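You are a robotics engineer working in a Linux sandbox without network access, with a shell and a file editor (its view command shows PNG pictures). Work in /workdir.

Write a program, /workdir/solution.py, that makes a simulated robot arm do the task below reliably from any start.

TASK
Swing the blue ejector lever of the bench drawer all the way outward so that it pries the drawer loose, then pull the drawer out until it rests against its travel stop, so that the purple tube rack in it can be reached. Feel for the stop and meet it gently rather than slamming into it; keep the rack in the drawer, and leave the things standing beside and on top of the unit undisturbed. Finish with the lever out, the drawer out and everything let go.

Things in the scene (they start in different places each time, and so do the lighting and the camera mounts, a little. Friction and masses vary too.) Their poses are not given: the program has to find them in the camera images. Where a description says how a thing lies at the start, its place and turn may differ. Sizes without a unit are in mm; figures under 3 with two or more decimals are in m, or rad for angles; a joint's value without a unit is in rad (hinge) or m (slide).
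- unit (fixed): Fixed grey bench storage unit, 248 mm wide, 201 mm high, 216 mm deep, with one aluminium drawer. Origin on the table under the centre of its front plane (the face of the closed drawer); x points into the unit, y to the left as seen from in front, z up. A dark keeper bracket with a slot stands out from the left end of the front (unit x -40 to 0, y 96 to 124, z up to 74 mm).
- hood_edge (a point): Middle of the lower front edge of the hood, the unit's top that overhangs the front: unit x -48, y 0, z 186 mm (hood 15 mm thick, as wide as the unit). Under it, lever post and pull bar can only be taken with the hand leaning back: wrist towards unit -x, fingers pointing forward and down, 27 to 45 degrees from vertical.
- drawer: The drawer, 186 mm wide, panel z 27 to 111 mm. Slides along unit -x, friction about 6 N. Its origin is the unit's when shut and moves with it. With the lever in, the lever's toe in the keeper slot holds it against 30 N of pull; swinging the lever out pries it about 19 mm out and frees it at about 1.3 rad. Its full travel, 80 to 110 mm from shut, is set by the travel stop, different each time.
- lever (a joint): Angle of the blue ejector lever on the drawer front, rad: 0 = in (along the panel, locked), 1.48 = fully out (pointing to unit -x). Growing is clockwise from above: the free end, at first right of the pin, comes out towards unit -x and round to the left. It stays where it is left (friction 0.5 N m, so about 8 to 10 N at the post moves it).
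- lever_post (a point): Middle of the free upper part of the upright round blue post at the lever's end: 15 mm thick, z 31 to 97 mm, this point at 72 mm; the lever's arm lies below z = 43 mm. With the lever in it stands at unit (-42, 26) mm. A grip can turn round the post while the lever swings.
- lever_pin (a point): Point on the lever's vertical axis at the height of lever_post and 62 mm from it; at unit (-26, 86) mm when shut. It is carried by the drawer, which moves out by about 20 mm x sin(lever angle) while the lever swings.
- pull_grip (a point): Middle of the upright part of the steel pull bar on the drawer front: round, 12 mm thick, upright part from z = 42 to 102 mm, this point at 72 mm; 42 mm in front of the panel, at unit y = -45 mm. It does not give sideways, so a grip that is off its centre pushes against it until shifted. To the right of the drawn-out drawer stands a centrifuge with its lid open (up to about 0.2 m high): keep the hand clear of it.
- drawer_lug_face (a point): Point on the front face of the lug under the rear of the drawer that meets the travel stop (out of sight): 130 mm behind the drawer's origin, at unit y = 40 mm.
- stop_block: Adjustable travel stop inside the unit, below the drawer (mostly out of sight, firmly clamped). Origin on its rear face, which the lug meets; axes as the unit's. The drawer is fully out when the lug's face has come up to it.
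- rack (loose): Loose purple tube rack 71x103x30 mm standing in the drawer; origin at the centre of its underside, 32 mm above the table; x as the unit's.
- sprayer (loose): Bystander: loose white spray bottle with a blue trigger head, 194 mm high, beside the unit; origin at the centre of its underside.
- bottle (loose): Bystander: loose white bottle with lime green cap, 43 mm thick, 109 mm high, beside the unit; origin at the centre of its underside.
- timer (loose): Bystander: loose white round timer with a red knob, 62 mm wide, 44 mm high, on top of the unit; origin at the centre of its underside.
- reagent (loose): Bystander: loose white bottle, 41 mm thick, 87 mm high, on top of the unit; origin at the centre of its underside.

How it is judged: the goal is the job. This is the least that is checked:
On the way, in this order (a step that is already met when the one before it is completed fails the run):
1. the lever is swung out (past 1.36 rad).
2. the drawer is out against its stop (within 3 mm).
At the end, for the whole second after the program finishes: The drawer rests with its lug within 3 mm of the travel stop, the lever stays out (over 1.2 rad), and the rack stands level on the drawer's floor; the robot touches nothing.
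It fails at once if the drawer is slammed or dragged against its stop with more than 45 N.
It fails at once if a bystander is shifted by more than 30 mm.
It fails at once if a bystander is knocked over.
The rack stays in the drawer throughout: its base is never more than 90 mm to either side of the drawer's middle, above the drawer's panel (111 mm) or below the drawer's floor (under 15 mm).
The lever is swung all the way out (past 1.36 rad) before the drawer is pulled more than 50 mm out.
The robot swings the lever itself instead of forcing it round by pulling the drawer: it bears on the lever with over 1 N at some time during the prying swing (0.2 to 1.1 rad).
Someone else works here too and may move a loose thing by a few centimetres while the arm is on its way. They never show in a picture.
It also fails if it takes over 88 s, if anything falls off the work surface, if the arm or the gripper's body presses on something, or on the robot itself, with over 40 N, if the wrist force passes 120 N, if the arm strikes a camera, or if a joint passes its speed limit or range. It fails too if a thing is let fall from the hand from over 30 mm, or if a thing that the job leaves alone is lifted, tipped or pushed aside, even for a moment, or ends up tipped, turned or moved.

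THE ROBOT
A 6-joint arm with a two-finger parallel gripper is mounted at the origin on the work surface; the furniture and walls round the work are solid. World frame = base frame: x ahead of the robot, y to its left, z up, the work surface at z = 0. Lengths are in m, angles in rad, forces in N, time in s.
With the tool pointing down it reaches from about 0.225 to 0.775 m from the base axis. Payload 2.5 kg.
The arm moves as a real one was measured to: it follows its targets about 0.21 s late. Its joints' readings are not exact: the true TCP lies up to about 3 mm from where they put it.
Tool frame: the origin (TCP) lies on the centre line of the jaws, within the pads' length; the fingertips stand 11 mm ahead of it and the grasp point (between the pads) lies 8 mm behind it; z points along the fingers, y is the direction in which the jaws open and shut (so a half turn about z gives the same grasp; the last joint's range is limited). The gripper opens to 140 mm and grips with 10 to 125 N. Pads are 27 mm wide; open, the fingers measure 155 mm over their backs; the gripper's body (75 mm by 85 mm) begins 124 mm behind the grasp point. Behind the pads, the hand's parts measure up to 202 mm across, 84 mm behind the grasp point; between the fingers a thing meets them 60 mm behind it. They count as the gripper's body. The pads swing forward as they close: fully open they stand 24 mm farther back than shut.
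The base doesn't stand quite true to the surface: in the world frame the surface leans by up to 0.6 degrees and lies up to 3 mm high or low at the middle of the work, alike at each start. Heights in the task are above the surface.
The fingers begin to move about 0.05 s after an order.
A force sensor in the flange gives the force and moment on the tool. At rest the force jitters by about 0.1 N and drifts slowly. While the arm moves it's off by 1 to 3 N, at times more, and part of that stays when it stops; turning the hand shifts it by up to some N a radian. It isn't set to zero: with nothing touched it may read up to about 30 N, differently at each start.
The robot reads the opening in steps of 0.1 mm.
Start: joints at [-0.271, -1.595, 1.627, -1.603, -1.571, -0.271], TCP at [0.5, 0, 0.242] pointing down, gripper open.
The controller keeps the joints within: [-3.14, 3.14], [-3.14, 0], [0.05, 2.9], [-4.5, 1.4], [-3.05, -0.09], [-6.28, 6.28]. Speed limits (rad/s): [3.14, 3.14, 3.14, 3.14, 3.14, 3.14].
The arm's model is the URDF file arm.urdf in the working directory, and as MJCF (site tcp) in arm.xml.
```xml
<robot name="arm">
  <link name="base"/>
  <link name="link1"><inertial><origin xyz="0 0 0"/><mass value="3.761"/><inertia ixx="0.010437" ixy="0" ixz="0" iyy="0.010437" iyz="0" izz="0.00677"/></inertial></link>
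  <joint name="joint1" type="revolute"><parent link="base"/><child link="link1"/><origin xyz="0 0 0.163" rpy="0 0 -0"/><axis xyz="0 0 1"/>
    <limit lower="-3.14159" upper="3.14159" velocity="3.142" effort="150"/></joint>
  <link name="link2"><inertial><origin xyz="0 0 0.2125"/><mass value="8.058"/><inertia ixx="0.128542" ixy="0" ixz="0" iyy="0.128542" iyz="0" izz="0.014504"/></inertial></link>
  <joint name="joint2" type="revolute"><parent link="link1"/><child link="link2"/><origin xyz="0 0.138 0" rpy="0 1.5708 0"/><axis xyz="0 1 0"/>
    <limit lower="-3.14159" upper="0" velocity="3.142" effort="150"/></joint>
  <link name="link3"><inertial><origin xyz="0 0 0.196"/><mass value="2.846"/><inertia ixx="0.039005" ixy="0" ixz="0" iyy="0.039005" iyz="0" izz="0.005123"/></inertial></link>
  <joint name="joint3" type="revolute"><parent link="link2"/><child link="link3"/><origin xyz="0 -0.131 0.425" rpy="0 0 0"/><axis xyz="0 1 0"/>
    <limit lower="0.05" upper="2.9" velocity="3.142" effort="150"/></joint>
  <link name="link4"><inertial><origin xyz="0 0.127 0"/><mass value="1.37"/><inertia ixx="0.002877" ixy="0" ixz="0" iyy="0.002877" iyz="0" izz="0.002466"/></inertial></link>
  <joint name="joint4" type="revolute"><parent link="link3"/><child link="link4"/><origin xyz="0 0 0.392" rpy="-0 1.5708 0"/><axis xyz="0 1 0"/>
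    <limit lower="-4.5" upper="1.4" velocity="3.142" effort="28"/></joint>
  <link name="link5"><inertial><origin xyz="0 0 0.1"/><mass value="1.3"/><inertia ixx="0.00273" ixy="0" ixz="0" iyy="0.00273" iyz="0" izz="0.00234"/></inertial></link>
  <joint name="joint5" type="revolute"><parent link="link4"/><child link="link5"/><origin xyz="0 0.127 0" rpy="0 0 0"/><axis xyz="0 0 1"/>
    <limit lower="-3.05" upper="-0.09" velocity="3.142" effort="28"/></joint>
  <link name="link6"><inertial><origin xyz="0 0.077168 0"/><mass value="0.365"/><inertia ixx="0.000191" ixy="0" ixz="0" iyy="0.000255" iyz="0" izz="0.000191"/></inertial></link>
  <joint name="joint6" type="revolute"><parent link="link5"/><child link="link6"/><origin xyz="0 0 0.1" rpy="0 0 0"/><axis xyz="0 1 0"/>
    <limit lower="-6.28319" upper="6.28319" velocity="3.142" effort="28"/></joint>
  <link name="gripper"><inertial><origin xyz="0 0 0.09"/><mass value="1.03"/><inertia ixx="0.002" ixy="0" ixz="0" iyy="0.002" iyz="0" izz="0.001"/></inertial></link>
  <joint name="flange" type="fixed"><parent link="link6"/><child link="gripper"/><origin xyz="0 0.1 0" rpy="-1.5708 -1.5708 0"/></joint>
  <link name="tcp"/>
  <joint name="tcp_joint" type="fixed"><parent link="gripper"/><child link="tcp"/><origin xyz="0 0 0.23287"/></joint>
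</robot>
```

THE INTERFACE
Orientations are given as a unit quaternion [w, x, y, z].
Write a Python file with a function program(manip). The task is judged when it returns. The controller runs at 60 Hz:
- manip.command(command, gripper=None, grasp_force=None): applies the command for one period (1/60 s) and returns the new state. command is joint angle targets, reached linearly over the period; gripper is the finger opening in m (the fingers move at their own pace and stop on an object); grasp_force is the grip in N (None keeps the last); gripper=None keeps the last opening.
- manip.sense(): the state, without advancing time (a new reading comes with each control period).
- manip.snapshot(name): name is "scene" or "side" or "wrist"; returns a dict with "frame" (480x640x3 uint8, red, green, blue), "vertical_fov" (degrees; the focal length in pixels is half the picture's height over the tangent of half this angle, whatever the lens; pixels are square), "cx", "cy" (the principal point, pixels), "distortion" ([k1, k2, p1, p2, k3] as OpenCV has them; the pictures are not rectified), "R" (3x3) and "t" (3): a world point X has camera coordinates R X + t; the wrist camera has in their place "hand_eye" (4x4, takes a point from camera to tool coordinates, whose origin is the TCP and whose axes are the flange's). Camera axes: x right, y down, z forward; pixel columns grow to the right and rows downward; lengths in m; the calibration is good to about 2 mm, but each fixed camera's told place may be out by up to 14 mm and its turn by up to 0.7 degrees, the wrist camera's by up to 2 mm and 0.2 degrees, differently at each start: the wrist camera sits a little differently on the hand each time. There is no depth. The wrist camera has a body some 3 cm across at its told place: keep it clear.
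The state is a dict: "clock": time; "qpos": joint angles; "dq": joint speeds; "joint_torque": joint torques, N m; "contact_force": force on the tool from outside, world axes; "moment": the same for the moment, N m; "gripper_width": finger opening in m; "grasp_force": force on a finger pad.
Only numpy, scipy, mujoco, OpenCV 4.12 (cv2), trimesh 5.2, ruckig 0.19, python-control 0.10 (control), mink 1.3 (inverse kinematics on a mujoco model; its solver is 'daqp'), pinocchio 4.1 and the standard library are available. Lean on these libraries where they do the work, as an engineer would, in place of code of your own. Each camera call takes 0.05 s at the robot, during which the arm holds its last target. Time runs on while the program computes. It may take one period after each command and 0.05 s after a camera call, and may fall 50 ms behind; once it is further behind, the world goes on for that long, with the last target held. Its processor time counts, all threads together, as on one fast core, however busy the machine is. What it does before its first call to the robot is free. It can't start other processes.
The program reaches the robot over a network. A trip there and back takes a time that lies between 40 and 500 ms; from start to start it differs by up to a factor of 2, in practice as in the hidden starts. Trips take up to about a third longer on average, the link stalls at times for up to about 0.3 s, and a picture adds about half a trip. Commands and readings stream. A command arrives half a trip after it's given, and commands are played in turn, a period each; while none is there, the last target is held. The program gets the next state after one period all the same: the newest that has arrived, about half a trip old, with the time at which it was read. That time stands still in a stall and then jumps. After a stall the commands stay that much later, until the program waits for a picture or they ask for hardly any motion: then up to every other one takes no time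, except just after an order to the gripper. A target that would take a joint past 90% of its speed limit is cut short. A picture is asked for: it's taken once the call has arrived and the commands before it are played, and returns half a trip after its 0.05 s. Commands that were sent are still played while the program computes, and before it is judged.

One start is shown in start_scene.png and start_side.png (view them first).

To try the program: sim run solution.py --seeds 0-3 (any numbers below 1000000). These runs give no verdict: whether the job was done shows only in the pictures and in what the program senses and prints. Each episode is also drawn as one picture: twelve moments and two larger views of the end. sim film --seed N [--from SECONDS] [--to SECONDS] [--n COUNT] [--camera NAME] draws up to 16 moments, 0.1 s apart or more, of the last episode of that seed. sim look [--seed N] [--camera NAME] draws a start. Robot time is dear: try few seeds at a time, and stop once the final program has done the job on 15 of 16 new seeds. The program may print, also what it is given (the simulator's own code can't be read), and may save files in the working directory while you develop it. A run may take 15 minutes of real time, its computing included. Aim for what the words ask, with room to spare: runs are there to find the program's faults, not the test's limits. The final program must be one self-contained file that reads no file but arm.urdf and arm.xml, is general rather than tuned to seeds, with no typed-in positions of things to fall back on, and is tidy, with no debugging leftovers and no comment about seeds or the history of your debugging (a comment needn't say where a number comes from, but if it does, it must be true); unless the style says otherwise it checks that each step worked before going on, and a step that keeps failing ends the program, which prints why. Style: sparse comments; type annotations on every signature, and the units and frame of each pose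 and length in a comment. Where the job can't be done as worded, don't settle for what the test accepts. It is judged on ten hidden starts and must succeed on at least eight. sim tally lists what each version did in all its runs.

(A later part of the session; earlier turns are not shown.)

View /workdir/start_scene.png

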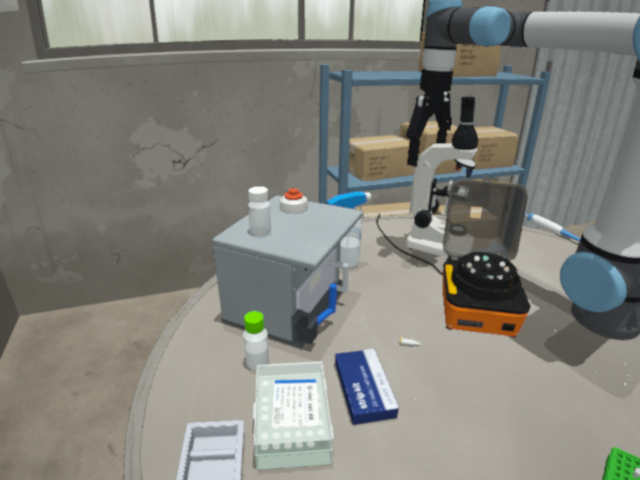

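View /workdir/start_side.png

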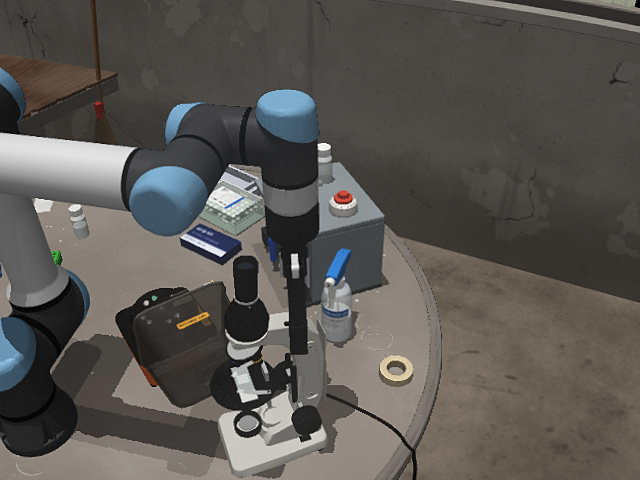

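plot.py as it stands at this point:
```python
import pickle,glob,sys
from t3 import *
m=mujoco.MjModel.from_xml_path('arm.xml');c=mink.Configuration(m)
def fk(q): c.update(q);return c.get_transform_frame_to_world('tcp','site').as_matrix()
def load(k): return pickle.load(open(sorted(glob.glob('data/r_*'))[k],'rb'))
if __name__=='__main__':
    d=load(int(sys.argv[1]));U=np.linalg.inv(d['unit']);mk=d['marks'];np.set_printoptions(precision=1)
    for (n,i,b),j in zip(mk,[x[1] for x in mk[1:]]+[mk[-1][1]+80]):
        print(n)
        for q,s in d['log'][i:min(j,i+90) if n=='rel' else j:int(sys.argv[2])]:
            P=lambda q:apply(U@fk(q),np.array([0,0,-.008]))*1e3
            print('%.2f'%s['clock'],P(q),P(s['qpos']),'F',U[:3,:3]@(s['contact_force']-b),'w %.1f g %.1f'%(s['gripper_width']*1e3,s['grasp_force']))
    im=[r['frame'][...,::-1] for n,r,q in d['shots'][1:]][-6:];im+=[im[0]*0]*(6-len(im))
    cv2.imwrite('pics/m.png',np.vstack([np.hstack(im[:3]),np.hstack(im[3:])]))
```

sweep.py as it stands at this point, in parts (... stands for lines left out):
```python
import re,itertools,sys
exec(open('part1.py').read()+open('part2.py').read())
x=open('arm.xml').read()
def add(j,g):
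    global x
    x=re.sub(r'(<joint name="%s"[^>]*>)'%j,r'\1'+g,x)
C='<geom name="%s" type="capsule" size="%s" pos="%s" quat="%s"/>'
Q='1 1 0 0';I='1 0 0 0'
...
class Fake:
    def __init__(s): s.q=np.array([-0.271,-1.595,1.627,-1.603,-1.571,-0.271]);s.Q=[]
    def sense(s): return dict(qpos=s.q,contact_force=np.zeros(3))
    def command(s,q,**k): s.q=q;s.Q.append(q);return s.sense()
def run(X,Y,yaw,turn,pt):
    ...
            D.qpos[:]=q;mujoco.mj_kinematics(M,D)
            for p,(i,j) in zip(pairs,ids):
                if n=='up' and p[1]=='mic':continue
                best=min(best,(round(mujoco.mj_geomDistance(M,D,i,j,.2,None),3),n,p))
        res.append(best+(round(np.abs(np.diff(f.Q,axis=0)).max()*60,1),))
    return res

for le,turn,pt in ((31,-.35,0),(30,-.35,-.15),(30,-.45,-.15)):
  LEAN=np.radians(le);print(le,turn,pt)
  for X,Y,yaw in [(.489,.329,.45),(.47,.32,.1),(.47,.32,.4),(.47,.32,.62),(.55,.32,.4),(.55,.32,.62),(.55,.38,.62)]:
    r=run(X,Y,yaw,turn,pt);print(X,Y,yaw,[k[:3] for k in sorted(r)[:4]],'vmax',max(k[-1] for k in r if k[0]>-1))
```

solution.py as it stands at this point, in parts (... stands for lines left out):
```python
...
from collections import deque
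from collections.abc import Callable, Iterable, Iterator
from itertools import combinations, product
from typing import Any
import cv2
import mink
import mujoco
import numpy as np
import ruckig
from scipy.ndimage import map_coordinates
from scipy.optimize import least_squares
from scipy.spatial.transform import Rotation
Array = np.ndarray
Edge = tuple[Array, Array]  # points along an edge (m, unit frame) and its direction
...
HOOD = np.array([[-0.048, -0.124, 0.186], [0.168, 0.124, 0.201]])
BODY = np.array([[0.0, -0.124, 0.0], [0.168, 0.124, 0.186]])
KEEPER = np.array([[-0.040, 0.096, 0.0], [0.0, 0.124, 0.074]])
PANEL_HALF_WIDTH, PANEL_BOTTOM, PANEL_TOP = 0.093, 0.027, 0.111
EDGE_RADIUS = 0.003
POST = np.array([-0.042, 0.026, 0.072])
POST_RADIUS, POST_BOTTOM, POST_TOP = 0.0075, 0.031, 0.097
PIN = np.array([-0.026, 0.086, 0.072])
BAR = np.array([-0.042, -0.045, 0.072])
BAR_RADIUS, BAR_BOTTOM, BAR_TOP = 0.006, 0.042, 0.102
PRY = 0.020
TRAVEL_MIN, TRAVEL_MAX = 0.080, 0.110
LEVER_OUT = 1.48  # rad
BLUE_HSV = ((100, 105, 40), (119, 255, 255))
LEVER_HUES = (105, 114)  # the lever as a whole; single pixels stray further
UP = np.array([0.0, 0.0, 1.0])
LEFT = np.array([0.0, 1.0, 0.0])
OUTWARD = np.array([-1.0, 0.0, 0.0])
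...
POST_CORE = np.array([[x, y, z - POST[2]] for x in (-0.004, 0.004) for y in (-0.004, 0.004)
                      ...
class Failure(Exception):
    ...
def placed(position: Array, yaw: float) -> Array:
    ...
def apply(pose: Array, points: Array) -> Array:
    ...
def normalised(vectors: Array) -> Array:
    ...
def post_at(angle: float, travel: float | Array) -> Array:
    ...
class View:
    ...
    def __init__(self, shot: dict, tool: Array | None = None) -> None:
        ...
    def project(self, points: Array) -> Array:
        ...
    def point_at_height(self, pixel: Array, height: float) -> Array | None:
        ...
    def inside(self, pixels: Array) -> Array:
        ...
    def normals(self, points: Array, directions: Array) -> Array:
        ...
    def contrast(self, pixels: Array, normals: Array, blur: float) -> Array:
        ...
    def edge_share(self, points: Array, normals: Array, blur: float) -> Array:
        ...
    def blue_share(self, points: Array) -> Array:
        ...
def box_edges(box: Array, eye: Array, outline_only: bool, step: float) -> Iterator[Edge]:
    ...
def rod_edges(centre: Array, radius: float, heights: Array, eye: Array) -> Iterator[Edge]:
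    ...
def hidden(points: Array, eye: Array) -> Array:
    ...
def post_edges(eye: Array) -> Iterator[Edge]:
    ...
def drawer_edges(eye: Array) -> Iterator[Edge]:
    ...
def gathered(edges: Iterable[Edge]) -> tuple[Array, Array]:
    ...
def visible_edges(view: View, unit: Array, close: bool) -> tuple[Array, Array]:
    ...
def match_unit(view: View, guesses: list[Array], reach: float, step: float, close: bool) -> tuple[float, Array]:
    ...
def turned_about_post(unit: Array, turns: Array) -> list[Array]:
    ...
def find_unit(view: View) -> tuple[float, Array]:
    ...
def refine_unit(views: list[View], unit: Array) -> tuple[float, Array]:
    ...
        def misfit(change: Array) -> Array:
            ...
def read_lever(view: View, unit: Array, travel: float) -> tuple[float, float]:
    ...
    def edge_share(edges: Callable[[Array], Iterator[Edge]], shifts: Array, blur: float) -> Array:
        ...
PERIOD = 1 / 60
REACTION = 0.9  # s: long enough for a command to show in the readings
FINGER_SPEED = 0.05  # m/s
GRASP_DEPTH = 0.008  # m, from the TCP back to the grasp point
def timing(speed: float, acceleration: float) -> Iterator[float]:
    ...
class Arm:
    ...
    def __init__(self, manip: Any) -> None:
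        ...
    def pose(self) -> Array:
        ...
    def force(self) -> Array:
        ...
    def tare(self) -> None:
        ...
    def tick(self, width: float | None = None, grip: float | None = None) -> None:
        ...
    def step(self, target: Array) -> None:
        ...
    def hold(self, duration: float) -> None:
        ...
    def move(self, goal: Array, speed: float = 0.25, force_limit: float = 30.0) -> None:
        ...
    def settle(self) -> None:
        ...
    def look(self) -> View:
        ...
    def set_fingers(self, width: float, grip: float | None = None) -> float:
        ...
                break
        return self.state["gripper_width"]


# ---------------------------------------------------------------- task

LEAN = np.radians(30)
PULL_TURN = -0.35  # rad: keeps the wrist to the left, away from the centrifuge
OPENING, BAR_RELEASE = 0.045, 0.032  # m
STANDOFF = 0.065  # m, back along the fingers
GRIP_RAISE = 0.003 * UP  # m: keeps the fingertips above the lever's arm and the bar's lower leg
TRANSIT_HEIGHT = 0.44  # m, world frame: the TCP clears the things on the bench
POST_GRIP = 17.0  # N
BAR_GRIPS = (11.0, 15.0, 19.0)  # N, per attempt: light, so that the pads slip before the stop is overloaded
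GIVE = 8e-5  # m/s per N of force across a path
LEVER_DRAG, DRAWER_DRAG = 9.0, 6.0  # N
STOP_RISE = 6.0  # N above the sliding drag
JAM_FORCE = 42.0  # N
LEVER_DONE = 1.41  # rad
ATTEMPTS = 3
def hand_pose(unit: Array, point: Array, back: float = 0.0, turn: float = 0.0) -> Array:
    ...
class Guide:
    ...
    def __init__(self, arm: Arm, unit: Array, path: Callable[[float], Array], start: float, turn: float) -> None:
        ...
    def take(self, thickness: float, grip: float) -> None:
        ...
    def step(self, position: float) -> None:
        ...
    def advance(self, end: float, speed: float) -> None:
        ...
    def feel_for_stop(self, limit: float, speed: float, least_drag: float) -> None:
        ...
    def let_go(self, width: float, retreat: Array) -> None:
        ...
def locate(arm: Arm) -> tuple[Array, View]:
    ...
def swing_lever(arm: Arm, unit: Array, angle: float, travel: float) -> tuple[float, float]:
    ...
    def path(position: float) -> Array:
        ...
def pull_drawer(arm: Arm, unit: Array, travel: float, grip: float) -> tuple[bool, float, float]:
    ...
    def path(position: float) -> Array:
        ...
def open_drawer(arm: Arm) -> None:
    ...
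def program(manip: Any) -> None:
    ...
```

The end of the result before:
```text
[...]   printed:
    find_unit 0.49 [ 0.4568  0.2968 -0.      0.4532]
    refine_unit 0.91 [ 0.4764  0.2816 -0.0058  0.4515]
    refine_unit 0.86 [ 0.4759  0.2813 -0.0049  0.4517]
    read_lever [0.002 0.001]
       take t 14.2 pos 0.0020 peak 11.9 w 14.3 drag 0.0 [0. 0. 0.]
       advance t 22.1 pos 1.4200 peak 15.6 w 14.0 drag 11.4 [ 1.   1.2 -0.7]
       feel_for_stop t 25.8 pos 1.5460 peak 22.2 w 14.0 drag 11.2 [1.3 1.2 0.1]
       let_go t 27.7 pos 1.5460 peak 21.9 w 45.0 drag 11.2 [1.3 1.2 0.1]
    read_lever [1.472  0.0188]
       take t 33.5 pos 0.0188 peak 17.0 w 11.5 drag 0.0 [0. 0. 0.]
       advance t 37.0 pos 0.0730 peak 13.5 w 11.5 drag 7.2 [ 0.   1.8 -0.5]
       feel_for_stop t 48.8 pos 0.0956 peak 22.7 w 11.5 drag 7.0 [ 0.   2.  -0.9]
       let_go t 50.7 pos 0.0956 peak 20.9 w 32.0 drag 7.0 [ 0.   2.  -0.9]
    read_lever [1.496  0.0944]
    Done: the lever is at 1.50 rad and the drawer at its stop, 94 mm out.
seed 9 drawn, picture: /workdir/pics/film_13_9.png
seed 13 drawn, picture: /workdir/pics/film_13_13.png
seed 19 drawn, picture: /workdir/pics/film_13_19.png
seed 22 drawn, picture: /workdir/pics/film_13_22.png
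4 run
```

```bash
cd /workdir; cat > chk.py <<'E'
from plot import *
np.set_printoptions(precision=3)
for k in range(-int(sys.argv[1]),0):
    d=load(k);L=d['log'];i=d['marks'][-1][1];T=fk(L[i][1]['qpos']);g=lambda a,b,key:np.mean([r[key] for q,r in L[a:b]],0)
    F=g(i-8,i,'contact_force')-g(i-110,i-70,'contact_force');M=g(i-8,i,'moment')-g(i-110,i-70,'moment');F=F@T[:3,:3];M=M@T[:3,:3]
    FF=np.array([r['contact_force'] for q,r in L]);tail=np.linalg.norm(FF[i+70:]-d['marks'][-1][2],axis=1).max();head=np.linalg.norm(FF[:d['marks'][0][1]]-FF[0],axis=1).max()
    j=d['marks'][-4][1];tk=np.linalg.norm(FF[j:d['marks'][-3][1]-60]-d['marks'][-1][2],axis=1).max()
    print(pr(d['unit']),'F tool',F.round(1),'arm about y %.3f'%(M[1]/F[0]),'free-move force: before %.1f between %.1f after %.1f'%(head,tk,tail))
E
python chk.py 4
python - <<'E'
s=open('/workdir/sweep.py').read()
s=s.replace("exec(open('part1.py').read()+open('part2.py').read())","exec(open('solution.py').read())")
s=s[:s.index("for le,turn,pt in")]+'''
for X,Y,yaw in [(.476,.281,.452),(.487,.314,.217),(.47,.28,.2),(.47,.28,.6),(.54,.28,.2),(.54,.28,.4),(.54,.28,.6)]:
  for turn,pt in ((-.35,0),(-.5,0),(-.65,0)):
    r=run(X,Y,yaw,turn,pt);print(X,Y,yaw,turn,[k[:3] for k in sorted(r) if k[1]!='lift'][:4])
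'''
open('/workdir/sweep.py','w').write(s)
E
python sweep.py; sim film --seed 22 --from 40 --to 52 --n 4 --camera side
```

View /workdir/pics/film_13_22.png

```text
[ 0.519  0.434 -0.003  0.304] F tool [ 6.5 -6.3 13.4] arm about y 0.333 free-move force: before 5.7 between 3.3 after 4.0
[ 0.512  0.435 -0.004  0.228] F tool [ 7.4 -8.3 16. ] arm about y 0.328 free-move force: before 3.4 between 2.9 after 4.1
[ 0.533  0.39  -0.004  0.496] F tool [ 6.9 -4.3 12.3] arm about y 0.316 free-move force: before 5.1 between 3.7 after 3.2
[ 0.476  0.281 -0.005  0.452] F tool [ 6.8 -3.8 12.6] arm about y 0.322 free-move force: before 3.8 between 3.3 after 3.3
0.476 0.281 0.452 -0.35 [(-0.006, 'pull', ('fi', 'lid')), (0.021, 'bar', ('w1', 'lid')), (0.021, 'look', ('fi', 'lid')), (0.025, 'out', ('w1', 'lid'))]
0.476 0.281 0.452 -0.5 [(-0.004, 'pull', ('fi', 'cb')), (0.022, 'look', ('fi', 'lid')), (0.025, 'out', ('w1', 'lid')), (0.025, 'post', ('w1', 'lid'))]
0.476 0.281 0.452 -0.65 [(-0.006, 'pull', ('fi', 'cb')), (0.023, 'look', ('fi', 'lid')), (0.025, 'out', ('w1', 'lid')), (0.025, 'post', ('w1', 'lid'))]
0.487 0.314 0.217 -0.35 [(0.006, 'pull', ('fi', 'rot')), (0.048, 'look', ('fi', 'rot')), (0.055, 'bar', ('w1', 'lid')), (0.058, 'out', ('w1', 'lid'))]
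0.487 0.314 0.217 -0.5 [(0.002, 'pull', ('fi', 'rot')), (0.047, 'look', ('fi', 'rot')), (0.058, 'out', ('w1', 'lid')), (0.058, 'post', ('w1', 'lid'))]
0.487 0.314 0.217 -0.65 [(0.001, 'pull', ('fi', 'rot')), (0.047, 'look', ('fi', 'rot')), (0.058, 'out', ('w1', 'lid')), (0.058, 'post', ('w1', 'lid'))]
0.47 0.28 0.2 -0.35 [(-0.013, 'pull', ('fi', 'cb')), (0.03, 'look', ('fi', 'rot')), (0.041, 'bar', ('fi', 'lid')), (0.048, 'out', ('w1', 'lid'))]
0.47 0.28 0.2 -0.5 [(-0.017, 'pull', ('fi', 'rot')), (0.03, 'look', ('fi', 'rot')), (0.048, 'out', ('w1', 'lid')), (0.048, 'post', ('w1', 'lid'))]
0.47 0.28 0.2 -0.65 [(-0.02, 'pull', ('fi', 'rot')), (0.03, 'look', ('fi', 'rot')), (0.048, 'out', ('w1', 'lid')), (0.048, 'post', ('w1', 'lid'))]
0.47 0.28 0.6 -0.35 [(-0.026, 'pull', ('fi', 'lid')), (-0.001, 'look', ('fi', 'lid')), (0.015, 'bar', ('kn', 'lid')), (0.015, 'pre', ('kn', 'lid'))]
0.47 0.28 0.6 -0.5 [(-0.017, 'pull', ('fi', 'lid')), (0.002, 'look', ('fi', 'lid')), (0.019, 'bar', ('w1', 'lid')), (0.021, 'out', ('w1', 'lid'))]
0.47 0.28 0.6 -0.65 [(-0.017, 'pull', ('fi', 'lid')), (0.004, 'look', ('fi', 'lid')), (0.021, 'out', ('w1', 'lid')), (0.021, 'post', ('w1', 'lid'))]
0.54 0.28 0.2 -0.35 [(0.024, 'pull', ('fi', 'lid')), (0.028, 'bar', ('w1', 'lid')), (0.029, 'out', ('w1', 'lid')), (0.029, 'post', ('w1', 'lid'))]
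0.54 0.28 0.2 -0.5 [(0.029, 'out', ('w1', 'lid')), (0.029, 'post', ('w1', 'lid')), (0.031, 'pull', ('fi', 'lid')), (0.039, 'bar', ('w1', 'lid'))]
0.54 0.28 0.2 -0.65 [(0.029, 'out', ('w1', 'lid')), (0.029, 'post', ('w1', 'lid')), (0.033, 'pull', ('fi', 'cb')), (0.05, 'bar', ('w1', 'lid'))]
0.54 0.28 0.4 -0.35 [(-0.012, 'pull', ('kn', 'lid')), (0.013, 'look', ('fi', 'lid')), (0.015, 'bar', ('w1', 'lid')), (0.017, 'out', ('w1', 'lid'))]
0.54 0.28 0.4 -0.5 [(-0.005, 'pull', ('fi', 'lid')), (0.017, 'out', ('w1', 'lid')), (0.017, 'post', ('w1', 'lid')), (0.02, 'bar', ('w1', 'lid'))]
0.54 0.28 0.4 -0.65 [(0.003, 'pull', ('fi', 'lid')), (0.017, 'out', ('w1', 'lid')), (0.017, 'post', ('w1', 'lid')), (0.028, 'look', ('fi', 'lid'))]
0.54 0.28 0.6 -0.35 [(-0.01, 'pull', ('body', 'lid')), (-0.007, 'look', ('kn', 'lid')), (0.014, 'bar', ('w1', 'lid')), (0.017, 'out', ('w1', 'lid'))]
0.54 0.28 0.6 -0.5 [(-0.006, 'look', ('kn', 'lid')), (-0.003, 'pull', ('kn', 'lid')), (0.014, 'bar', ('w1', 'lid')), (0.017, 'out', ('w1', 'lid'))]
0.54 0.28 0.6 -0.65 [(-0.007, 'pull', ('kn', 'lid')), (-0.003, 'look', ('kn', 'lid')), (0.016, 'bar', ('w1', 'lid')), (0.017, 'out', ('w1', 'lid'))]
picture: /workdir/pics/part_0_22.png
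```

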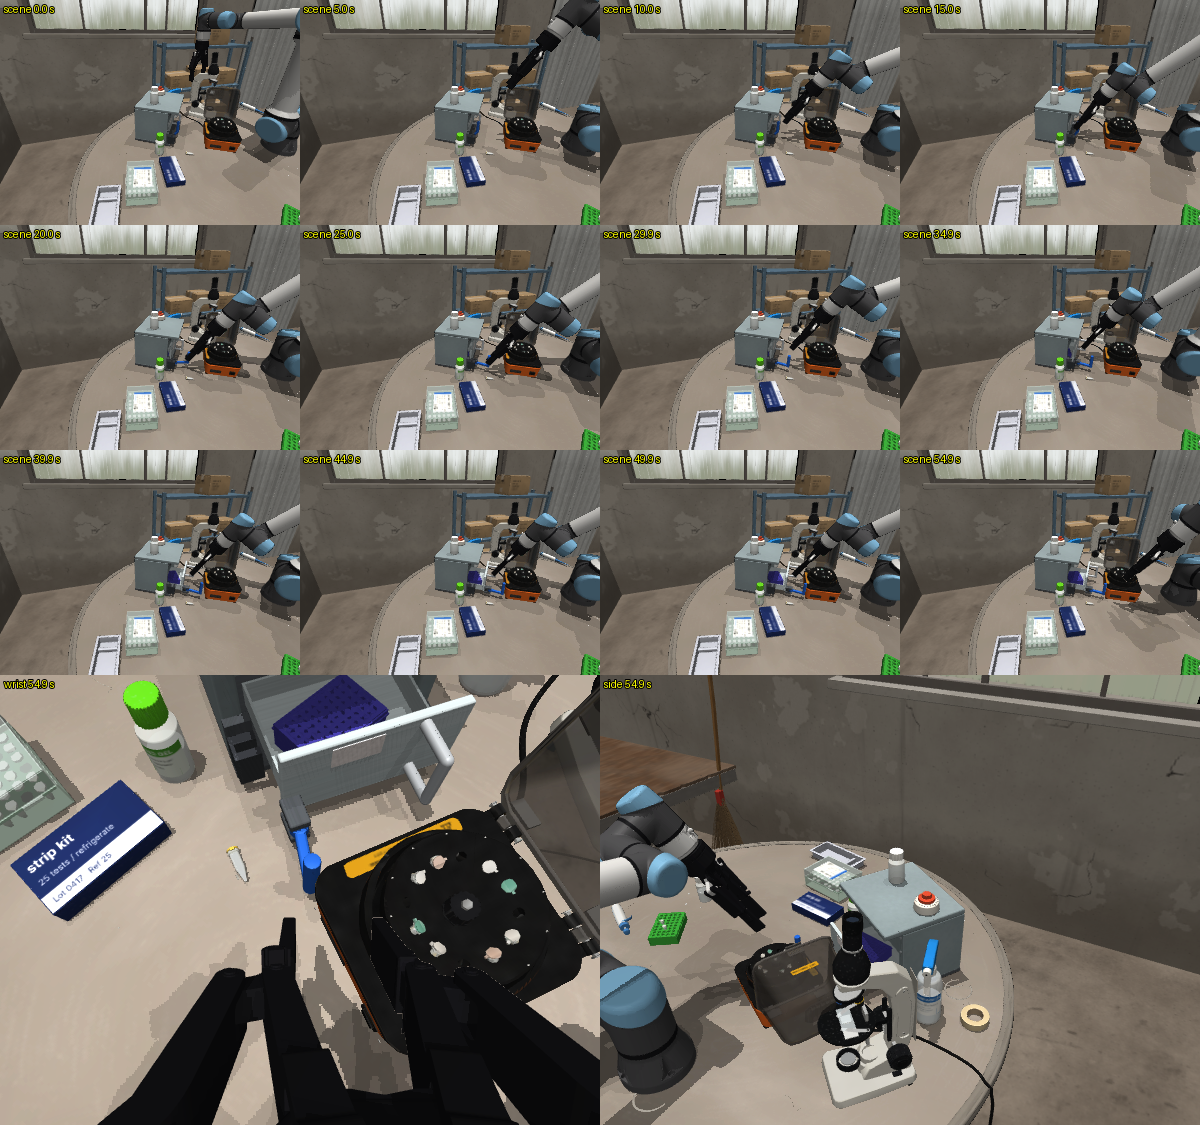

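```bash
cd /workdir; sed -i 's/^PULL_TURN = -0.35/PULL_TURN = -0.4/' solution.py; cat solution.py; awk 'length>120' solution.py; python -m pyflakes solution.py 2>&1 | head
```

```text
"""Swing the drawer's ejector lever out, then pull the drawer gently against its travel stop.

Lengths are in m, angles in rad, forces in N, times in s. Poses are 4x4 matrices.
Frames: world (robot base), unit (x into the unit, y to the left, z up) and tool.
"""
from collections import deque
from collections.abc import Callable, Iterable, Iterator
from itertools import combinations, product
from typing import Any

import cv2
import mink
import mujoco
import numpy as np
import ruckig
from scipy.ndimage import map_coordinates
from scipy.optimize import least_squares
from scipy.spatial.transform import Rotation

Array = np.ndarray
Edge = tuple[Array, Array]  # points along an edge (m, unit frame) and its direction

# The unit's geometry: m, unit frame, drawer shut. Boxes are (low corner, high corner).
HOOD = np.array([[-0.048, -0.124, 0.186], [0.168, 0.124, 0.201]])
BODY = np.array([[0.0, -0.124, 0.0], [0.168, 0.124, 0.186]])
KEEPER = np.array([[-0.040, 0.096, 0.0], [0.0, 0.124, 0.074]])
PANEL_HALF_WIDTH, PANEL_BOTTOM, PANEL_TOP = 0.093, 0.027, 0.111
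EDGE_RADIUS = 0.003
POST = np.array([-0.042, 0.026, 0.072])
POST_RADIUS, POST_BOTTOM, POST_TOP = 0.0075, 0.031, 0.097
PIN = np.array([-0.026, 0.086, 0.072])
BAR = np.array([-0.042, -0.045, 0.072])
BAR_RADIUS, BAR_BOTTOM, BAR_TOP = 0.006, 0.042, 0.102
PRY = 0.020
TRAVEL_MIN, TRAVEL_MAX = 0.080, 0.110
LEVER_OUT = 1.48  # rad

BLUE_HSV = ((100, 105, 40), (119, 255, 255))
LEVER_HUES = (105, 114)  # the lever as a whole; single pixels stray further
UP = np.array([0.0, 0.0, 1.0])
LEFT = np.array([0.0, 1.0, 0.0])
OUTWARD = np.array([-1.0, 0.0, 0.0])
# Points inside the post: m, unit axes, from POST.
POST_CORE = np.array([[x, y, z - POST[2]] for x in (-0.004, 0.004) for y in (-0.004, 0.004)
                      for z in np.linspace(POST_BOTTOM, POST_TOP, 4)])


class Failure(Exception):
    """A step that did not work."""


def placed(position: Array, yaw: float) -> Array:
    """Level pose at a position (m), turned by yaw (rad) about z."""
    pose = np.eye(4)
    pose[:2, :2] = [[np.cos(yaw), -np.sin(yaw)], [np.sin(yaw), np.cos(yaw)]]
    pose[:3, 3] = position
    return pose


def apply(pose: Array, points: Array) -> Array:
    """Points (m) taken from the pose's own frame to its parent's."""
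    return points @ pose[:3, :3].T + pose[:3, 3]


def normalised(vectors: Array) -> Array:
    return vectors / np.linalg.norm(vectors, axis=-1, keepdims=True)


def post_at(angle: float, travel: float | Array) -> Array:
    """The lever post (m, unit frame) at a lever angle (rad) and drawer travel (m)."""
    return apply(placed(PIN, -angle), POST - PIN) + np.multiply.outer(travel, OUTWARD)


# ---------------------------------------------------------------- vision


class View:
    """A calibrated picture. self.pose is the camera in the world (m)."""

    def __init__(self, shot: dict, tool: Array | None = None) -> None:
        """tool: world pose (m) of the TCP, for a wrist picture."""
        if tool is None:
            self.pose = np.linalg.inv(np.vstack([np.c_[shot["R"], shot["t"]], [0, 0, 0, 1]]))
        else:
            self.pose = tool @ shot["hand_eye"]
        frame = np.ascontiguousarray(shot["frame"])
        self.size = np.array(frame.shape[1::-1])
        focal = self.size[1] / 2 / np.tan(np.radians(shot["vertical_fov"]) / 2)
        self.matrix = np.array([[focal, 0, shot["cx"]], [0, focal, shot["cy"]], [0, 0, 1]])
        self.distortion = np.asarray(shot["distortion"], float)
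        self.hsv = cv2.cvtColor(cv2.GaussianBlur(frame, (3, 3), 0), cv2.COLOR_RGB2HSV)
        self.blue = cv2.inRange(self.hsv, *BLUE_HSV)
        self.log_colour = np.log(frame.astype(np.float32) + 20)
        self.gradients: dict[float, tuple[Array, Array]] = {}

    def project(self, points: Array) -> Array:
        """Pixels of world points (m)."""
        local = apply(np.linalg.inv(self.pose), points)
        flat = np.clip(local[..., :2] / np.maximum(local[..., 2:], 1e-3), -1.1, 1.1)
        rays = np.c_[flat.reshape(-1, 2), np.ones(flat.size // 2)]
        pixels = cv2.projectPoints(rays, np.zeros(3), np.zeros(3), self.matrix, self.distortion)[0]
        return pixels.reshape(flat.shape)

    def point_at_height(self, pixel: Array, height: float) -> Array | None:
        """World point (m) at which a pixel's ray comes down to a height (m)."""
        flat = cv2.undistortPoints(np.array([[pixel]], float), self.matrix, self.distortion)[0, 0]
        ray, eye = self.pose[:3, :3] @ [*flat, 1], self.pose[:3, 3]
        return eye + ray * (height - eye[2]) / ray[2] if ray[2] < 0 else None

    def inside(self, pixels: Array) -> Array:
        return np.all((pixels > 3) & (pixels < self.size - 4), axis=-1)

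    def normals(self, points: Array, directions: Array) -> Array:
        """Normals in the picture of edges that run through world points (m) in the given directions."""
        tangents = self.project(points + 1e-3 * directions) - self.project(points)
        return normalised(tangents[..., ::-1] * [1, -1] + 1e-9)

    def contrast(self, pixels: Array, normals: Array, blur: float) -> Array:
        """Strength of edges with the given normals at the pixels; blur is in pixels."""
        if blur not in self.gradients:
            smooth = cv2.GaussianBlur(self.log_colour, (0, 0), blur)
            self.gradients[blur] = tuple(cv2.Sobel(smooth, -1, a, 1 - a, scale=blur / 8) for a in (1, 0))
        flat = pixels.reshape(-1, pixels.shape[-2], 2).astype(np.float32)
        du, dv = (cv2.remap(g, flat, None, cv2.INTER_LINEAR).reshape(*pixels.shape[:-1], 3)
                  for g in self.gradients[blur])
        across = np.linalg.norm(du * normals[..., :1] + dv * normals[..., 1:], axis=-1)
        along = np.linalg.norm(dv * normals[..., :1] - du * normals[..., 1:], axis=-1)
        return np.maximum(across - along, 0)

    def edge_share(self, points: Array, normals: Array, blur: float) -> Array:
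        """How much of each set of world points (m) lies on edges with the given normals."""
        pixels = self.project(points)
        return (np.minimum(self.contrast(pixels, normals, blur) / 0.06, 1) * self.inside(pixels)).mean(-1)

    def blue_share(self, points: Array) -> Array:
        """How much of each set of world points (m) shows the lever's colour."""
        pixels = self.project(points)
        return map_coordinates(self.blue / 255, [pixels[..., 1], pixels[..., 0]], order=1).mean(-1)


def box_edges(box: Array, eye: Array, outline_only: bool, step: float) -> Iterator[Edge]:
    """Points every step (m) on a rounded box's edges as seen from eye, and their direction (m, unit frame)."""
    for (i, j), sides in product(combinations(range(3), 2), product((0, 1), repeat=2)):
        k = 3 - i - j
        points = np.zeros((int((box[1, k] - box[0, k]) / step), 3))
        points[:, k] = np.linspace(box[0, k], box[1, k], len(points) + 2)[1:-1]
        outward, facing = np.zeros(3), 0
        for axis, side in zip((i, j), sides):
            points[:, axis] = box[side, axis]
            outward[axis] = 2 * side - 1
            facing += int((eye[axis] - box[side, axis]) * outward[axis] > 0)
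        direction = np.eye(3)[k]
        if len(points) and facing == 1:
            normal = normalised(np.cross(direction, eye - points[0]))
            yield points + EDGE_RADIUS * (normal * np.sign(normal @ outward) - outward), direction
        elif len(points) and facing == 2 and not outline_only:
            yield points, direction


def rod_edges(centre: Array, radius: float, heights: Array, eye: Array) -> Iterator[Edge]:
    """Both outlines of an upright rod as seen from eye, and their direction (m, unit frame)."""
    normal = normalised(np.cross(UP, eye - centre))
    for side in (-radius, radius):
        yield centre + side * normal + np.outer(heights - centre[2], UP), UP


def hidden(points: Array, eye: Array) -> Array:
    """Which points the unit itself hides from eye (m, unit frame)."""
    result = np.zeros(len(points), bool)
    for box in (HOOD, BODY, KEEPER):
        core = box + [[0.0025], [-0.0025]]
        crossings = (core[:, None] - points) / (eye - points + 1e-12)
        enter, leave = crossings.min(0).max(1), crossings.max(0).min(1)
        result |= (enter < leave) & (leave > 0)
    return result


def post_edges(eye: Array) -> Iterator[Edge]:
    """Outline of the shut lever's post as seen from eye (m, unit frame)."""
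    yield from rod_edges(POST, POST_RADIUS, np.linspace(0.050, POST_TOP - 0.003, 14), eye)
    towards = normalised((eye - POST) * [1, 1, 0])
    for turn, (side, height) in product(np.linspace(-1.1, 1.1, 11), ((-1, POST_TOP), (1, POST_BOTTOM))):
        rim = apply(placed(np.zeros(3), turn), side * towards)
        yield np.array([[*(POST + POST_RADIUS * rim)[:2], height]]), np.cross(UP, rim)


def drawer_edges(eye: Array) -> Iterator[Edge]:
    """Outline of the shut drawer's pull bar and panel as seen from eye (m, unit frame)."""
    yield from rod_edges(BAR, BAR_RADIUS, np.linspace(BAR_BOTTOM + 0.01, BAR_TOP - 0.006, 8), eye)
    yield np.outer(np.linspace(-0.9, 0.7, 16) * PANEL_HALF_WIDTH, LEFT) + PANEL_BOTTOM * UP, LEFT
    for side, bottom in ((-1, PANEL_BOTTOM + 0.005), (1, KEEPER[1, 2])):
        yield np.outer(np.linspace(bottom, PANEL_TOP - 0.005, 8), UP) + side * PANEL_HALF_WIDTH * LEFT, UP


def gathered(edges: Iterable[Edge]) -> tuple[Array, Array]:
    """All the edges' points (m, unit frame), and a direction for each."""
    return np.hsplit(np.vstack([np.c_[p, np.tile(d, (len(p), 1))] for p, d in edges]), 2)


def visible_edges(view: View, unit: Array, close: bool) -> tuple[Array, Array]:
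    """Edge points (m, unit frame) in view for a world pose of the unit, and their normals in the picture."""
    eye = apply(np.linalg.inv(unit), view.pose[:3, 3])
    if close:
        uprights = [edge for edge in box_edges(BODY, eye, True, 0.008) if edge[1] @ UP]
        edges = [*box_edges(HOOD, eye, True, 0.010), *uprights, *post_edges(eye), *drawer_edges(eye)]
    else:
        edges = [*box_edges(HOOD, eye, False, 0.015), *box_edges(BODY, eye, False, 0.015)]
    points, directions = gathered(edges)
    world = apply(unit, points)
    keep = view.inside(view.project(world)) & ~hidden(points, eye)
    return points[keep], view.normals(world, directions @ unit[:3, :3].T)[keep]


def match_unit(view: View, guesses: list[Array], reach: float, step: float, close: bool) -> tuple[float, Array]:
    """Best world pose of the unit within reach (m) of any guessed pose, on a grid of step (m).

    Returns first how far its score stands above the average, so that mere clutter scores low.
    """
    span = np.arange(-reach, reach + step / 2, step)
    shifts = np.array([[x, y, 0] for x in span for y in span])
    best, best_pose, averages = 0.0, guesses[0], []
    for guess in guesses:
        points, normals = visible_edges(view, guess, close)
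        if len(points) < 40:
            continue
        scores = view.edge_share(apply(guess, points) + shifts[:, None], normals, 2.0)
        if close:
            scores += view.blue_share(apply(guess, POST + POST_CORE) + shifts[:, None])
        averages.append(scores.mean())
        if scores.max() > best:
            best, best_pose = scores.max(), placed(shifts[scores.argmax()], 0) @ guess
    return float(best - np.mean(averages or [0.0])), best_pose


def turned_about_post(unit: Array, turns: Array) -> list[Array]:
    """World poses of the unit, turned about its lever post by each of turns (rad)."""
    return [unit @ placed(POST, turn) @ placed(-POST, 0) for turn in turns]


def find_unit(view: View) -> tuple[float, Array]:
    """Edge score and rough world pose (m) of the unit, trying each thin blue upright in a fixed view as its post."""
    best = (0.0, np.eye(4))
    count, labels, stats, _ = cv2.connectedComponentsWithStats(view.blue)
    for label in range(1, count):
        if stats[label, cv2.CC_STAT_AREA] < 40:
            continue
        rows, columns = np.nonzero(labels == label)
        if not LEVER_HUES[0] <= np.median(view.hsv[rows, columns, 0]) <= LEVER_HUES[1]:
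            continue
        top = view.point_at_height(np.array([columns[rows < rows.min() + 4].mean(), rows.min() + 1]), POST_TOP)
        if top is None or not 0.25 < np.hypot(*top[:2]) < 0.9:
            continue
        shaft = top - np.outer(np.linspace(0.005, 0.035, 10), UP)
        aside = 0.018 * normalised(np.cross(UP, view.pose[:3, 3] - top))
        if view.blue_share(shaft) < 0.5 or view.blue_share(np.vstack([shaft - aside, shaft + aside])) > 0.2:
            continue
        facing_robot = placed(top - POST_TOP * UP, np.arctan2(top[1], top[0])) @ placed(-POST * [1, 1, 0], 0)
        found = match_unit(view, turned_about_post(facing_robot, np.arange(-1.2, 1.2, 0.03)), 0.018, 0.006, False)
        best = max(best, found, key=lambda match: match[0])
    return best


def refine_unit(views: list[View], unit: Array) -> tuple[float, Array]:
    """Share of edge points matched, and the unit's world pose (m) fitted to the edges in wrist views."""
    share = 0.0
    for reach in (8, 5, 3, 2):
        offsets = np.arange(-reach, reach + 0.1, 0.25)
        matches, total = [], 0
        for view in views:
            points, normals = visible_edges(view, unit, True)
            if not len(points):
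                continue
            pixels = view.project(apply(unit, points))
            profile = view.contrast(pixels + offsets[:, None, None] * normals, normals, 1.0)
            peak = (profile * np.exp(-0.5 * (offsets[:, None] / reach) ** 2)).argmax(0)
            good = (profile.max(0) > 0.02) & (peak > 0) & (peak < len(offsets) - 1)
            total += len(points)
            if good.any():
                matches.append((view, points[good], normals[good], (pixels + offsets[peak, None] * normals)[good]))
        if sum(len(match[1]) for match in matches) < 40:
            return 0.0, unit

        def misfit(change: Array) -> Array:
            """Pixels of misfit after a shift (m, unit frame) and a turn (rad)."""
            pose = unit @ placed(change[:3], change[3])
            return np.concatenate([((v.project(apply(pose, p)) - seen) * n).sum(1) for v, p, n, seen in matches])

        fit = least_squares(misfit, np.zeros(4), loss="cauchy", f_scale=reach / 3, x_scale=1e-3, max_nfev=15)
        unit = unit @ placed(fit.x[:3], fit.x[3])
        share = float((np.abs(fit.fun) < 1.5).sum() / total)
    return share, unit


def read_lever(view: View, unit: Array, travel: float) -> tuple[float, float]:
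    """Lever angle (rad) and drawer travel (m) in a wrist view, given the unit's world pose and a guessed travel."""
    eye = apply(np.linalg.inv(unit), view.pose[:3, 3])

    def edge_share(edges: Callable[[Array], Iterator[Edge]], shifts: Array, blur: float) -> Array:
        """How well the edges fit when moved by each of shifts (m, unit frame)."""
        points, directions = gathered(edges(eye - shifts.reshape(-1, 3).mean(0)))
        world = apply(unit, points + shifts[..., None, :])
        return view.edge_share(world, view.normals(world, directions @ unit[:3, :3].T), blur)

    angle = LEVER_OUT / 2
    for angle_reach, travel_reach, count, blur in ((0.85, 0.06, 51, 2.0), (0.08, 0.005, 21, 1.0)):
        angles = angle + np.linspace(-angle_reach, angle_reach, count)
        travels = np.linspace(max(travel - travel_reach, -0.002), travel + travel_reach, count)
        posts = np.array([post_at(a, travels) for a in angles])
        scores = (view.blue_share(apply(unit, posts[..., None, :] + POST_CORE))
                  + edge_share(post_edges, posts - POST, blur)
                  + edge_share(drawer_edges, np.outer(travels, OUTWARD), blur)) / 3
        i, j = np.unravel_index(scores.argmax(), scores.shape)
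        angle, travel = float(angles[i]), float(travels[j])
    if scores.max() < 0.5:
        raise Failure("the lever cannot be made out in the wrist picture")
    return angle, travel


# ---------------------------------------------------------------- arm

PERIOD = 1 / 60
REACTION = 0.9  # s: long enough for a command to show in the readings
FINGER_SPEED = 0.05  # m/s
GRASP_DEPTH = 0.008  # m, from the TCP back to the grasp point


def timing(speed: float, acceleration: float) -> Iterator[float]:
    """Smooth progress from 0 to 1, one value a period, within limits given per s and per s^2."""
    request, path = ruckig.InputParameter(1), ruckig.Trajectory(1)
    request.current_position, request.target_position = [0.0], [1.0]
    request.max_velocity, request.max_acceleration, request.max_jerk = [speed], [acceleration], [6 * acceleration]
    ruckig.Ruckig(1).calculate(request, path)
    for tick in range(1, int(path.duration / PERIOD) + 2):
        yield path.at_time(min(tick * PERIOD, path.duration))[0][0]


class Arm:
    """Cartesian control of the arm. self.target is the TCP's last commanded world pose (m)."""

    def __init__(self, manip: Any) -> None:
        model = mujoco.MjModel.from_xml_path("arm.xml")
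        self.solver, self.readings = mink.Configuration(model), mink.Configuration(model)
        self.task = mink.FrameTask("tcp", "site", position_cost=1.0, orientation_cost=0.3)
        self.manip = manip
        self.state = manip.sense()
        self.solver.update(self.state["qpos"])
        self.target = self.pose()
        self.forces = deque([self.state["contact_force"]], maxlen=5)
        self.bias = self.state["contact_force"]

    def pose(self) -> Array:
        """The TCP's world pose (m) as the joints last read."""
        self.readings.update(self.state["qpos"])
        return self.readings.get_transform_frame_to_world("tcp", "site").as_matrix()

    def force(self) -> Array:
        """Smoothed outside force on the tool since the last tare (N, world axes)."""
        return np.mean(self.forces, axis=0) - self.bias

    def tare(self) -> None:
        self.bias = np.mean(self.forces, axis=0)

    def tick(self, width: float | None = None, grip: float | None = None) -> None:
        """Send the present joint targets, and a finger opening (m) and grip (N) if given."""
        self.state = self.manip.command(self.solver.q, gripper=width, grasp_force=grip)
        self.forces.append(self.state["contact_force"])

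    def step(self, target: Array) -> None:
        """Command a nearby world pose (m) of the TCP for one period."""
        self.task.set_target(mink.SE3.from_matrix(target))
        for _ in range(2):
            self.solver.integrate_inplace(mink.solve_ik(self.solver, [self.task], 1.0, "daqp", 1e-9), 1.0)
        if np.linalg.norm(self.task.compute_error(self.solver)) > 0.002:
            raise Failure("a pose is out of the arm's reach")
        self.target = target
        self.tick()

    def hold(self, duration: float) -> None:
        for _ in range(round(duration / PERIOD)):
            self.tick()

    def move(self, goal: Array, speed: float = 0.25, force_limit: float = 30.0) -> None:
        """Go straight to a world pose (m) at speed (m/s); back off if the force passes force_limit (N)."""
        start, before = self.target, self.force()
        shift = goal[:3, 3] - start[:3, 3]
        turn = Rotation.from_matrix(goal[:3, :3] @ start[:3, :3].T).as_rotvec()
        length = max(np.linalg.norm(shift), 0.3 * np.linalg.norm(turn), 1e-4)
        for progress in timing(speed / length, 0.5 / length):
            pose = np.eye(4)
            pose[:3, :3] = Rotation.from_rotvec(progress * turn).as_matrix() @ start[:3, :3]
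            pose[:3, 3] = start[:3, 3] + progress * shift
            self.step(pose)
            if np.linalg.norm(self.force() - before) > force_limit:
                self.move(self.pose(), speed, np.inf)
                raise Failure("the hand ran into something")

    def settle(self) -> None:
        """Wait until the free arm has come to rest on its target."""
        for _ in range(round(2.5 / PERIOD)):
            self.tick()
            if np.abs(self.state["qpos"] - self.solver.q).max() < 3e-4 and np.abs(self.state["dq"]).max() < 0.008:
                break
        self.hold(0.1)

    def look(self) -> View:
        self.settle()
        return View(self.manip.snapshot("wrist"), self.pose())

    def set_fingers(self, width: float, grip: float | None = None) -> float:
        """Move the fingers to width (m) with grip (N); returns the opening (m) at which they come to rest."""
        opening = self.state["gripper_width"]
        for between in np.linspace(opening, width, 2 + int(abs(width - opening) / (FINGER_SPEED * PERIOD))):
            self.tick(between, grip)
        start = last = self.state
        for _ in range(round(3.0 / PERIOD)):
            self.tick()
            if abs(self.state["gripper_width"] - width) < 0.001:
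                break
            if abs(self.state["gripper_width"] - last["gripper_width"]) > 0.0002:
                last = self.state
            elif self.state["clock"] - last["clock"] > (REACTION if last is start else 0.2):
                break
        return self.state["gripper_width"]


# ---------------------------------------------------------------- task

LEAN = np.radians(30)
PULL_TURN = -0.4  # rad: keeps the wrist to the left, away from the centrifuge
OPENING, BAR_RELEASE = 0.045, 0.032  # m
STANDOFF = 0.065  # m, back along the fingers
GRIP_RAISE = 0.003 * UP  # m: keeps the fingertips above the lever's arm and the bar's lower leg
TRANSIT_HEIGHT = 0.44  # m, world frame: the TCP clears the things on the bench
POST_GRIP = 17.0  # N
BAR_GRIPS = (11.0, 15.0, 19.0)  # N, per attempt: light, so that the pads slip before the stop is overloaded
GIVE = 8e-5  # m/s per N of force across a path
LEVER_DRAG, DRAWER_DRAG = 9.0, 6.0  # N
STOP_RISE = 6.0  # N above the sliding drag
JAM_FORCE = 42.0  # N
LEVER_DONE = 1.41  # rad
ATTEMPTS = 3


def hand_pose(unit: Array, point: Array, back: float = 0.0, turn: float = 0.0) -> Array:
    """World pose of the TCP with the grasp point `back` (m) short of point (m, unit frame).

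    unit is the unit's world pose. The hand leans back from it and is turned about the vertical by turn (rad).
    """
    pose = np.eye(4)
    pose[:3, :3] = Rotation.from_euler("ZYX", [turn, -LEAN, np.pi]).as_matrix()
    pose[:3, 3] = point + (GRASP_DEPTH - back) * pose[:3, 2]
    return unit @ pose


class Guide:
    """Leads a gripped handle along a path, giving way to forces across it."""

    def __init__(self, arm: Arm, unit: Array, path: Callable[[float], Array], start: float, turn: float) -> None:
        """unit: world pose. path: from a position along it (rad or m) to the grasp point (m, unit frame)."""
        self.arm, self.unit, self.path, self.position, self.turn = arm, unit, path, start, turn
        self.offset = np.zeros(3)  # m, unit frame
        self.drags: deque[float] = deque(maxlen=round(3.0 / PERIOD))

    def take(self, thickness: float, grip: float) -> None:
        """Close the fingers with grip (N) on the handle, which is thickness (m) across."""
        point = self.path(self.position)
        self.arm.tick(OPENING)
        self.arm.move(hand_pose(self.unit, point, STANDOFF, self.turn))
        self.arm.move(hand_pose(self.unit, point, 0.0, self.turn), 0.06, 15.0)
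        self.arm.settle()
        self.arm.tare()
        width = self.arm.set_fingers(0.0, grip)
        if abs(width - thickness) > 0.004:
            raise Failure(f"the fingers closed to {width * 1e3:.1f} mm, not on the handle")

    def step(self, position: float) -> None:
        ahead = normalised(self.path(position + 1e-4) - self.path(position))
        force = self.arm.force() @ self.unit[:3, :3]
        if np.linalg.norm(force) > JAM_FORCE:
            raise Failure("the handle is jammed")
        if self.arm.state["gripper_width"] < 0.006:
            raise Failure("the handle slipped out of the fingers")
        self.drags.append(-force @ ahead)
        self.offset += GIVE * PERIOD * (force + self.drags[-1] * ahead)
        self.position = position
        self.arm.step(hand_pose(self.unit, self.path(position) + self.offset, 0.0, self.turn))

    def advance(self, end: float, speed: float) -> None:
        """Go on to position end (rad or m) at speed (the same per s)."""
        start, length = self.position, end - self.position
        if length > 0:
            for progress in timing(speed / length, 1.5 * speed / length):
                self.step(start + progress * length)

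    def feel_for_stop(self, limit: float, speed: float, least_drag: float) -> None:
        """Creep towards limit (rad or m) until the drag (N) rises and stays up with the hand at rest."""
        while self.position < limit:
            self.step(self.position + speed * PERIOD)
            sliding = max(np.median(self.drags), least_drag)
            if self.drags[-1] > sliding + STOP_RISE:
                ticks = round(0.5 / PERIOD)
                for _ in range(ticks):
                    self.step(self.position)
                if np.mean(list(self.drags)[-ticks:]) > sliding + STOP_RISE / 2:
                    return
        raise Failure("no stop was felt")

    def let_go(self, width: float, retreat: Array) -> None:
        """Open the fingers to width (m) and withdraw by retreat (m, world axes)."""
        if self.arm.set_fingers(width) < width - 0.005:
            raise Failure("the fingers do not open")
        self.arm.move(placed(retreat, 0) @ self.arm.target, 0.12)


def locate(arm: Arm) -> tuple[Array, View]:
    """World pose (m) of the unit, and a close view of its front."""
    arm.move(placed((TRANSIT_HEIGHT - arm.target[2, 3]) * UP, 0) @ arm.target)
    for _ in range(ATTEMPTS):
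        score, rough = find_unit(View(arm.manip.snapshot("scene")))
        if score > 0.3:
            break
    else:
        raise Failure("the unit is not to be found in the scene picture")

    arm.tick(OPENING)
    overview = hand_pose(rough, POST + 0.03 * OUTWARD, 0.17)
    arm.move(placed((TRANSIT_HEIGHT - overview[2, 3]) * UP, 0) @ overview, 0.35)
    for attempt in range(ATTEMPTS):
        arm.move(placed(rough[:3, :3] @ [0, 0.02 * attempt, 0.01 * attempt], 0) @ overview)
        far = arm.look()
        _, unit = match_unit(far, turned_about_post(rough, np.arange(-0.2, 0.21, 0.025)), 0.04, 0.004, True)
        share, unit = refine_unit([far], unit)
        if share > 0.6:
            arm.move(hand_pose(unit, POST + 0.01 * OUTWARD, STANDOFF))
            near = arm.look()
            share, unit = refine_unit([far, near], unit)
            if share > 0.6:
                return unit, near
    raise Failure("the unit's outline does not fit the wrist pictures")


def swing_lever(arm: Arm, unit: Array, angle: float, travel: float) -> tuple[float, float]:
    """Swing the lever out from angle (rad) and drawer travel (m); returns both as seen afterwards."""

    def path(position: float) -> Array:
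        # The post rolls along the pad that pushes it, so it is taken deep and the hand leads it outward.
        rolled = POST_RADIUS * (position - (angle + LEVER_OUT) / 2)
        pried = PRY * (np.sin(position) - np.sin(angle))
        return post_at(position, travel + pried + rolled) + GRIP_RAISE

    guide = Guide(arm, unit, path, angle, 0.0)
    try:
        guide.take(2 * POST_RADIUS, POST_GRIP)
        guide.advance(LEVER_OUT - 0.06, 0.2)
        guide.feel_for_stop(LEVER_OUT + 0.18, 0.04, LEVER_DRAG)
    except Failure as failure:
        print(f"Swinging the lever: {failure}.")
    guide.let_go(OPENING, -STANDOFF * arm.target[:3, 2] + unit[:3, :3] @ (0.01 * OUTWARD))
    return read_lever(arm.look(), unit, max(travel, PRY))


def pull_drawer(arm: Arm, unit: Array, travel: float, grip: float) -> tuple[bool, float, float]:
    """Pull the drawer out from travel (m), holding the bar with grip (N).

    Returns whether it is at its stop, and the lever angle (rad) and travel (m) as seen afterwards.
    """

    def path(position: float) -> Array:
        return BAR + position * OUTWARD + GRIP_RAISE

    guide, felt = Guide(arm, unit, path, travel, PULL_TURN), False
    try:
        guide.take(2 * BAR_RADIUS, grip)
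        guide.advance(TRAVEL_MIN - 0.007, 0.02)
        guide.feel_for_stop(TRAVEL_MAX + 0.012, 0.002, DRAWER_DRAG)
        felt = True
    except Failure as failure:
        print(f"Pulling the drawer: {failure}.")
    clear_of_hood = guide.position > 0.06
    guide.let_go(BAR_RELEASE, 0.10 * UP if clear_of_hood else -STANDOFF * arm.target[:3, 2])
    arm.tick(OPENING)
    arm.move(hand_pose(unit, post_at(LEVER_OUT, guide.position + 0.025), 0.12, PULL_TURN))
    angle, travel = read_lever(arm.look(), unit, guide.position - 0.04)
    return felt and travel > max(guide.position - 0.010, TRAVEL_MIN - 0.006), angle, travel


def open_drawer(arm: Arm) -> None:
    unit, view = locate(arm)
    angle, travel = read_lever(view, unit, 0.0)
    swings, pulls, at_stop = 0, 0, False
    while not at_stop or angle < LEVER_DONE:
        if angle < LEVER_DONE:
            if swings == ATTEMPTS:
                raise Failure(f"the lever stays at {angle:.2f} rad")
            angle, travel = swing_lever(arm, unit, angle, travel)
            swings, at_stop = swings + 1, False
        else:
            if pulls == len(BAR_GRIPS):
                raise Failure(f"the drawer is {travel * 1e3:.0f} mm out and not known to be at its stop")
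            at_stop, angle, travel = pull_drawer(arm, unit, travel, BAR_GRIPS[pulls])
            pulls += 1
    print(f"Done: the lever is at {angle:.2f} rad and the drawer at its stop, {travel * 1e3:.0f} mm out.")


def program(manip: Any) -> None:
    try:
        open_drawer(Arm(manip))
    except Failure as failure:
        print(f"Stopped: {failure}.")
```

```bash
cd /workdir; python - <<'E'
s=open('solution.py').read()
def rep(a,b):
    global s
    assert s.count(a)==1,a
    s=s.replace(a,b)
rep("REACTION = 0.9  # s: long enough for a command to show in the readings\n","")
rep("        start = last = self.state\n","        last = self.state\n")
rep('''            if abs(self.state["gripper_width"] - last["gripper_width"]) > 0.0002:
                last = self.state
            elif self.state["clock"] - last["clock"] > (REACTION if last is start else 0.2):
''','''            holding = grip is not None and self.state["grasp_force"] > grip / 2
            if not holding or abs(self.state["gripper_width"] - last["gripper_width"]) > 0.0002:
                last = self.state
            elif self.state["clock"] - last["clock"] > 0.3:
''')
rep("Move the fingers to width (m) with grip (N); returns the opening (m) at which they come to rest.","Move the fingers to width (m), or until they hold with grip (N); returns the opening reached (m).")
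rep("guide.position - 0.010, TRAVEL_MIN","guide.position - 0.006, TRAVEL_MIN")
rep("def gathered(edges: Iterable[Edge]) -> tuple[Array, Array]:","def gathered(edges: Iterable[Edge]) -> list[Array]:")
open('solution.py','w').write(s)
E
sim run solution.py --seeds 100-103
```

```text
seed 100: ran (60.1 s, 1.17 s of it while the program computed)
  peaks (forces smoothed over 0.04 s; joint_speed as a share of its limit): {'wrist_N': 33.78, 'joint_speed': 0.29}
  printed:
    Stopped: the fingers do not open.
seed 101: ran (53.53 s, 1.28 s of it while the program computed)
  peaks (forces smoothed over 0.04 s; joint_speed as a share of its limit): {'wrist_N': 23.09, 'joint_speed': 0.25}
  printed:
    Done: the lever is at 1.49 rad and the drawer at its stop, 90 mm out.
seed 102: ran (53.03 s, 1.25 s of it while the program computed)
  peaks (forces smoothed over 0.04 s; joint_speed as a share of its limit): {'wrist_N': 22.43, 'joint_speed': 0.25}
  printed:
    Done: the lever is at 1.47 rad and the drawer at its stop, 94 mm out.
seed 103: ran (52.41 s, 1.38 s of it while the program computed)
  peaks (forces smoothed over 0.04 s; joint_speed as a share of its limit): {'wrist_N': 23.4, 'joint_speed': 0.28}
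  printed:
    Done: the lever is at 1.47 rad and the drawer at its stop, 89 mm out.
seed 100 drawn, picture: /workdir/pics/film_17_100.png
seed 101 drawn, picture: /workdir/pics/film_17_101.png
seed 102 drawn, picture: /workdir/pics/film_17_102.png
seed 103 drawn, picture: /workdir/pics/film_17_103.png
4 run
```

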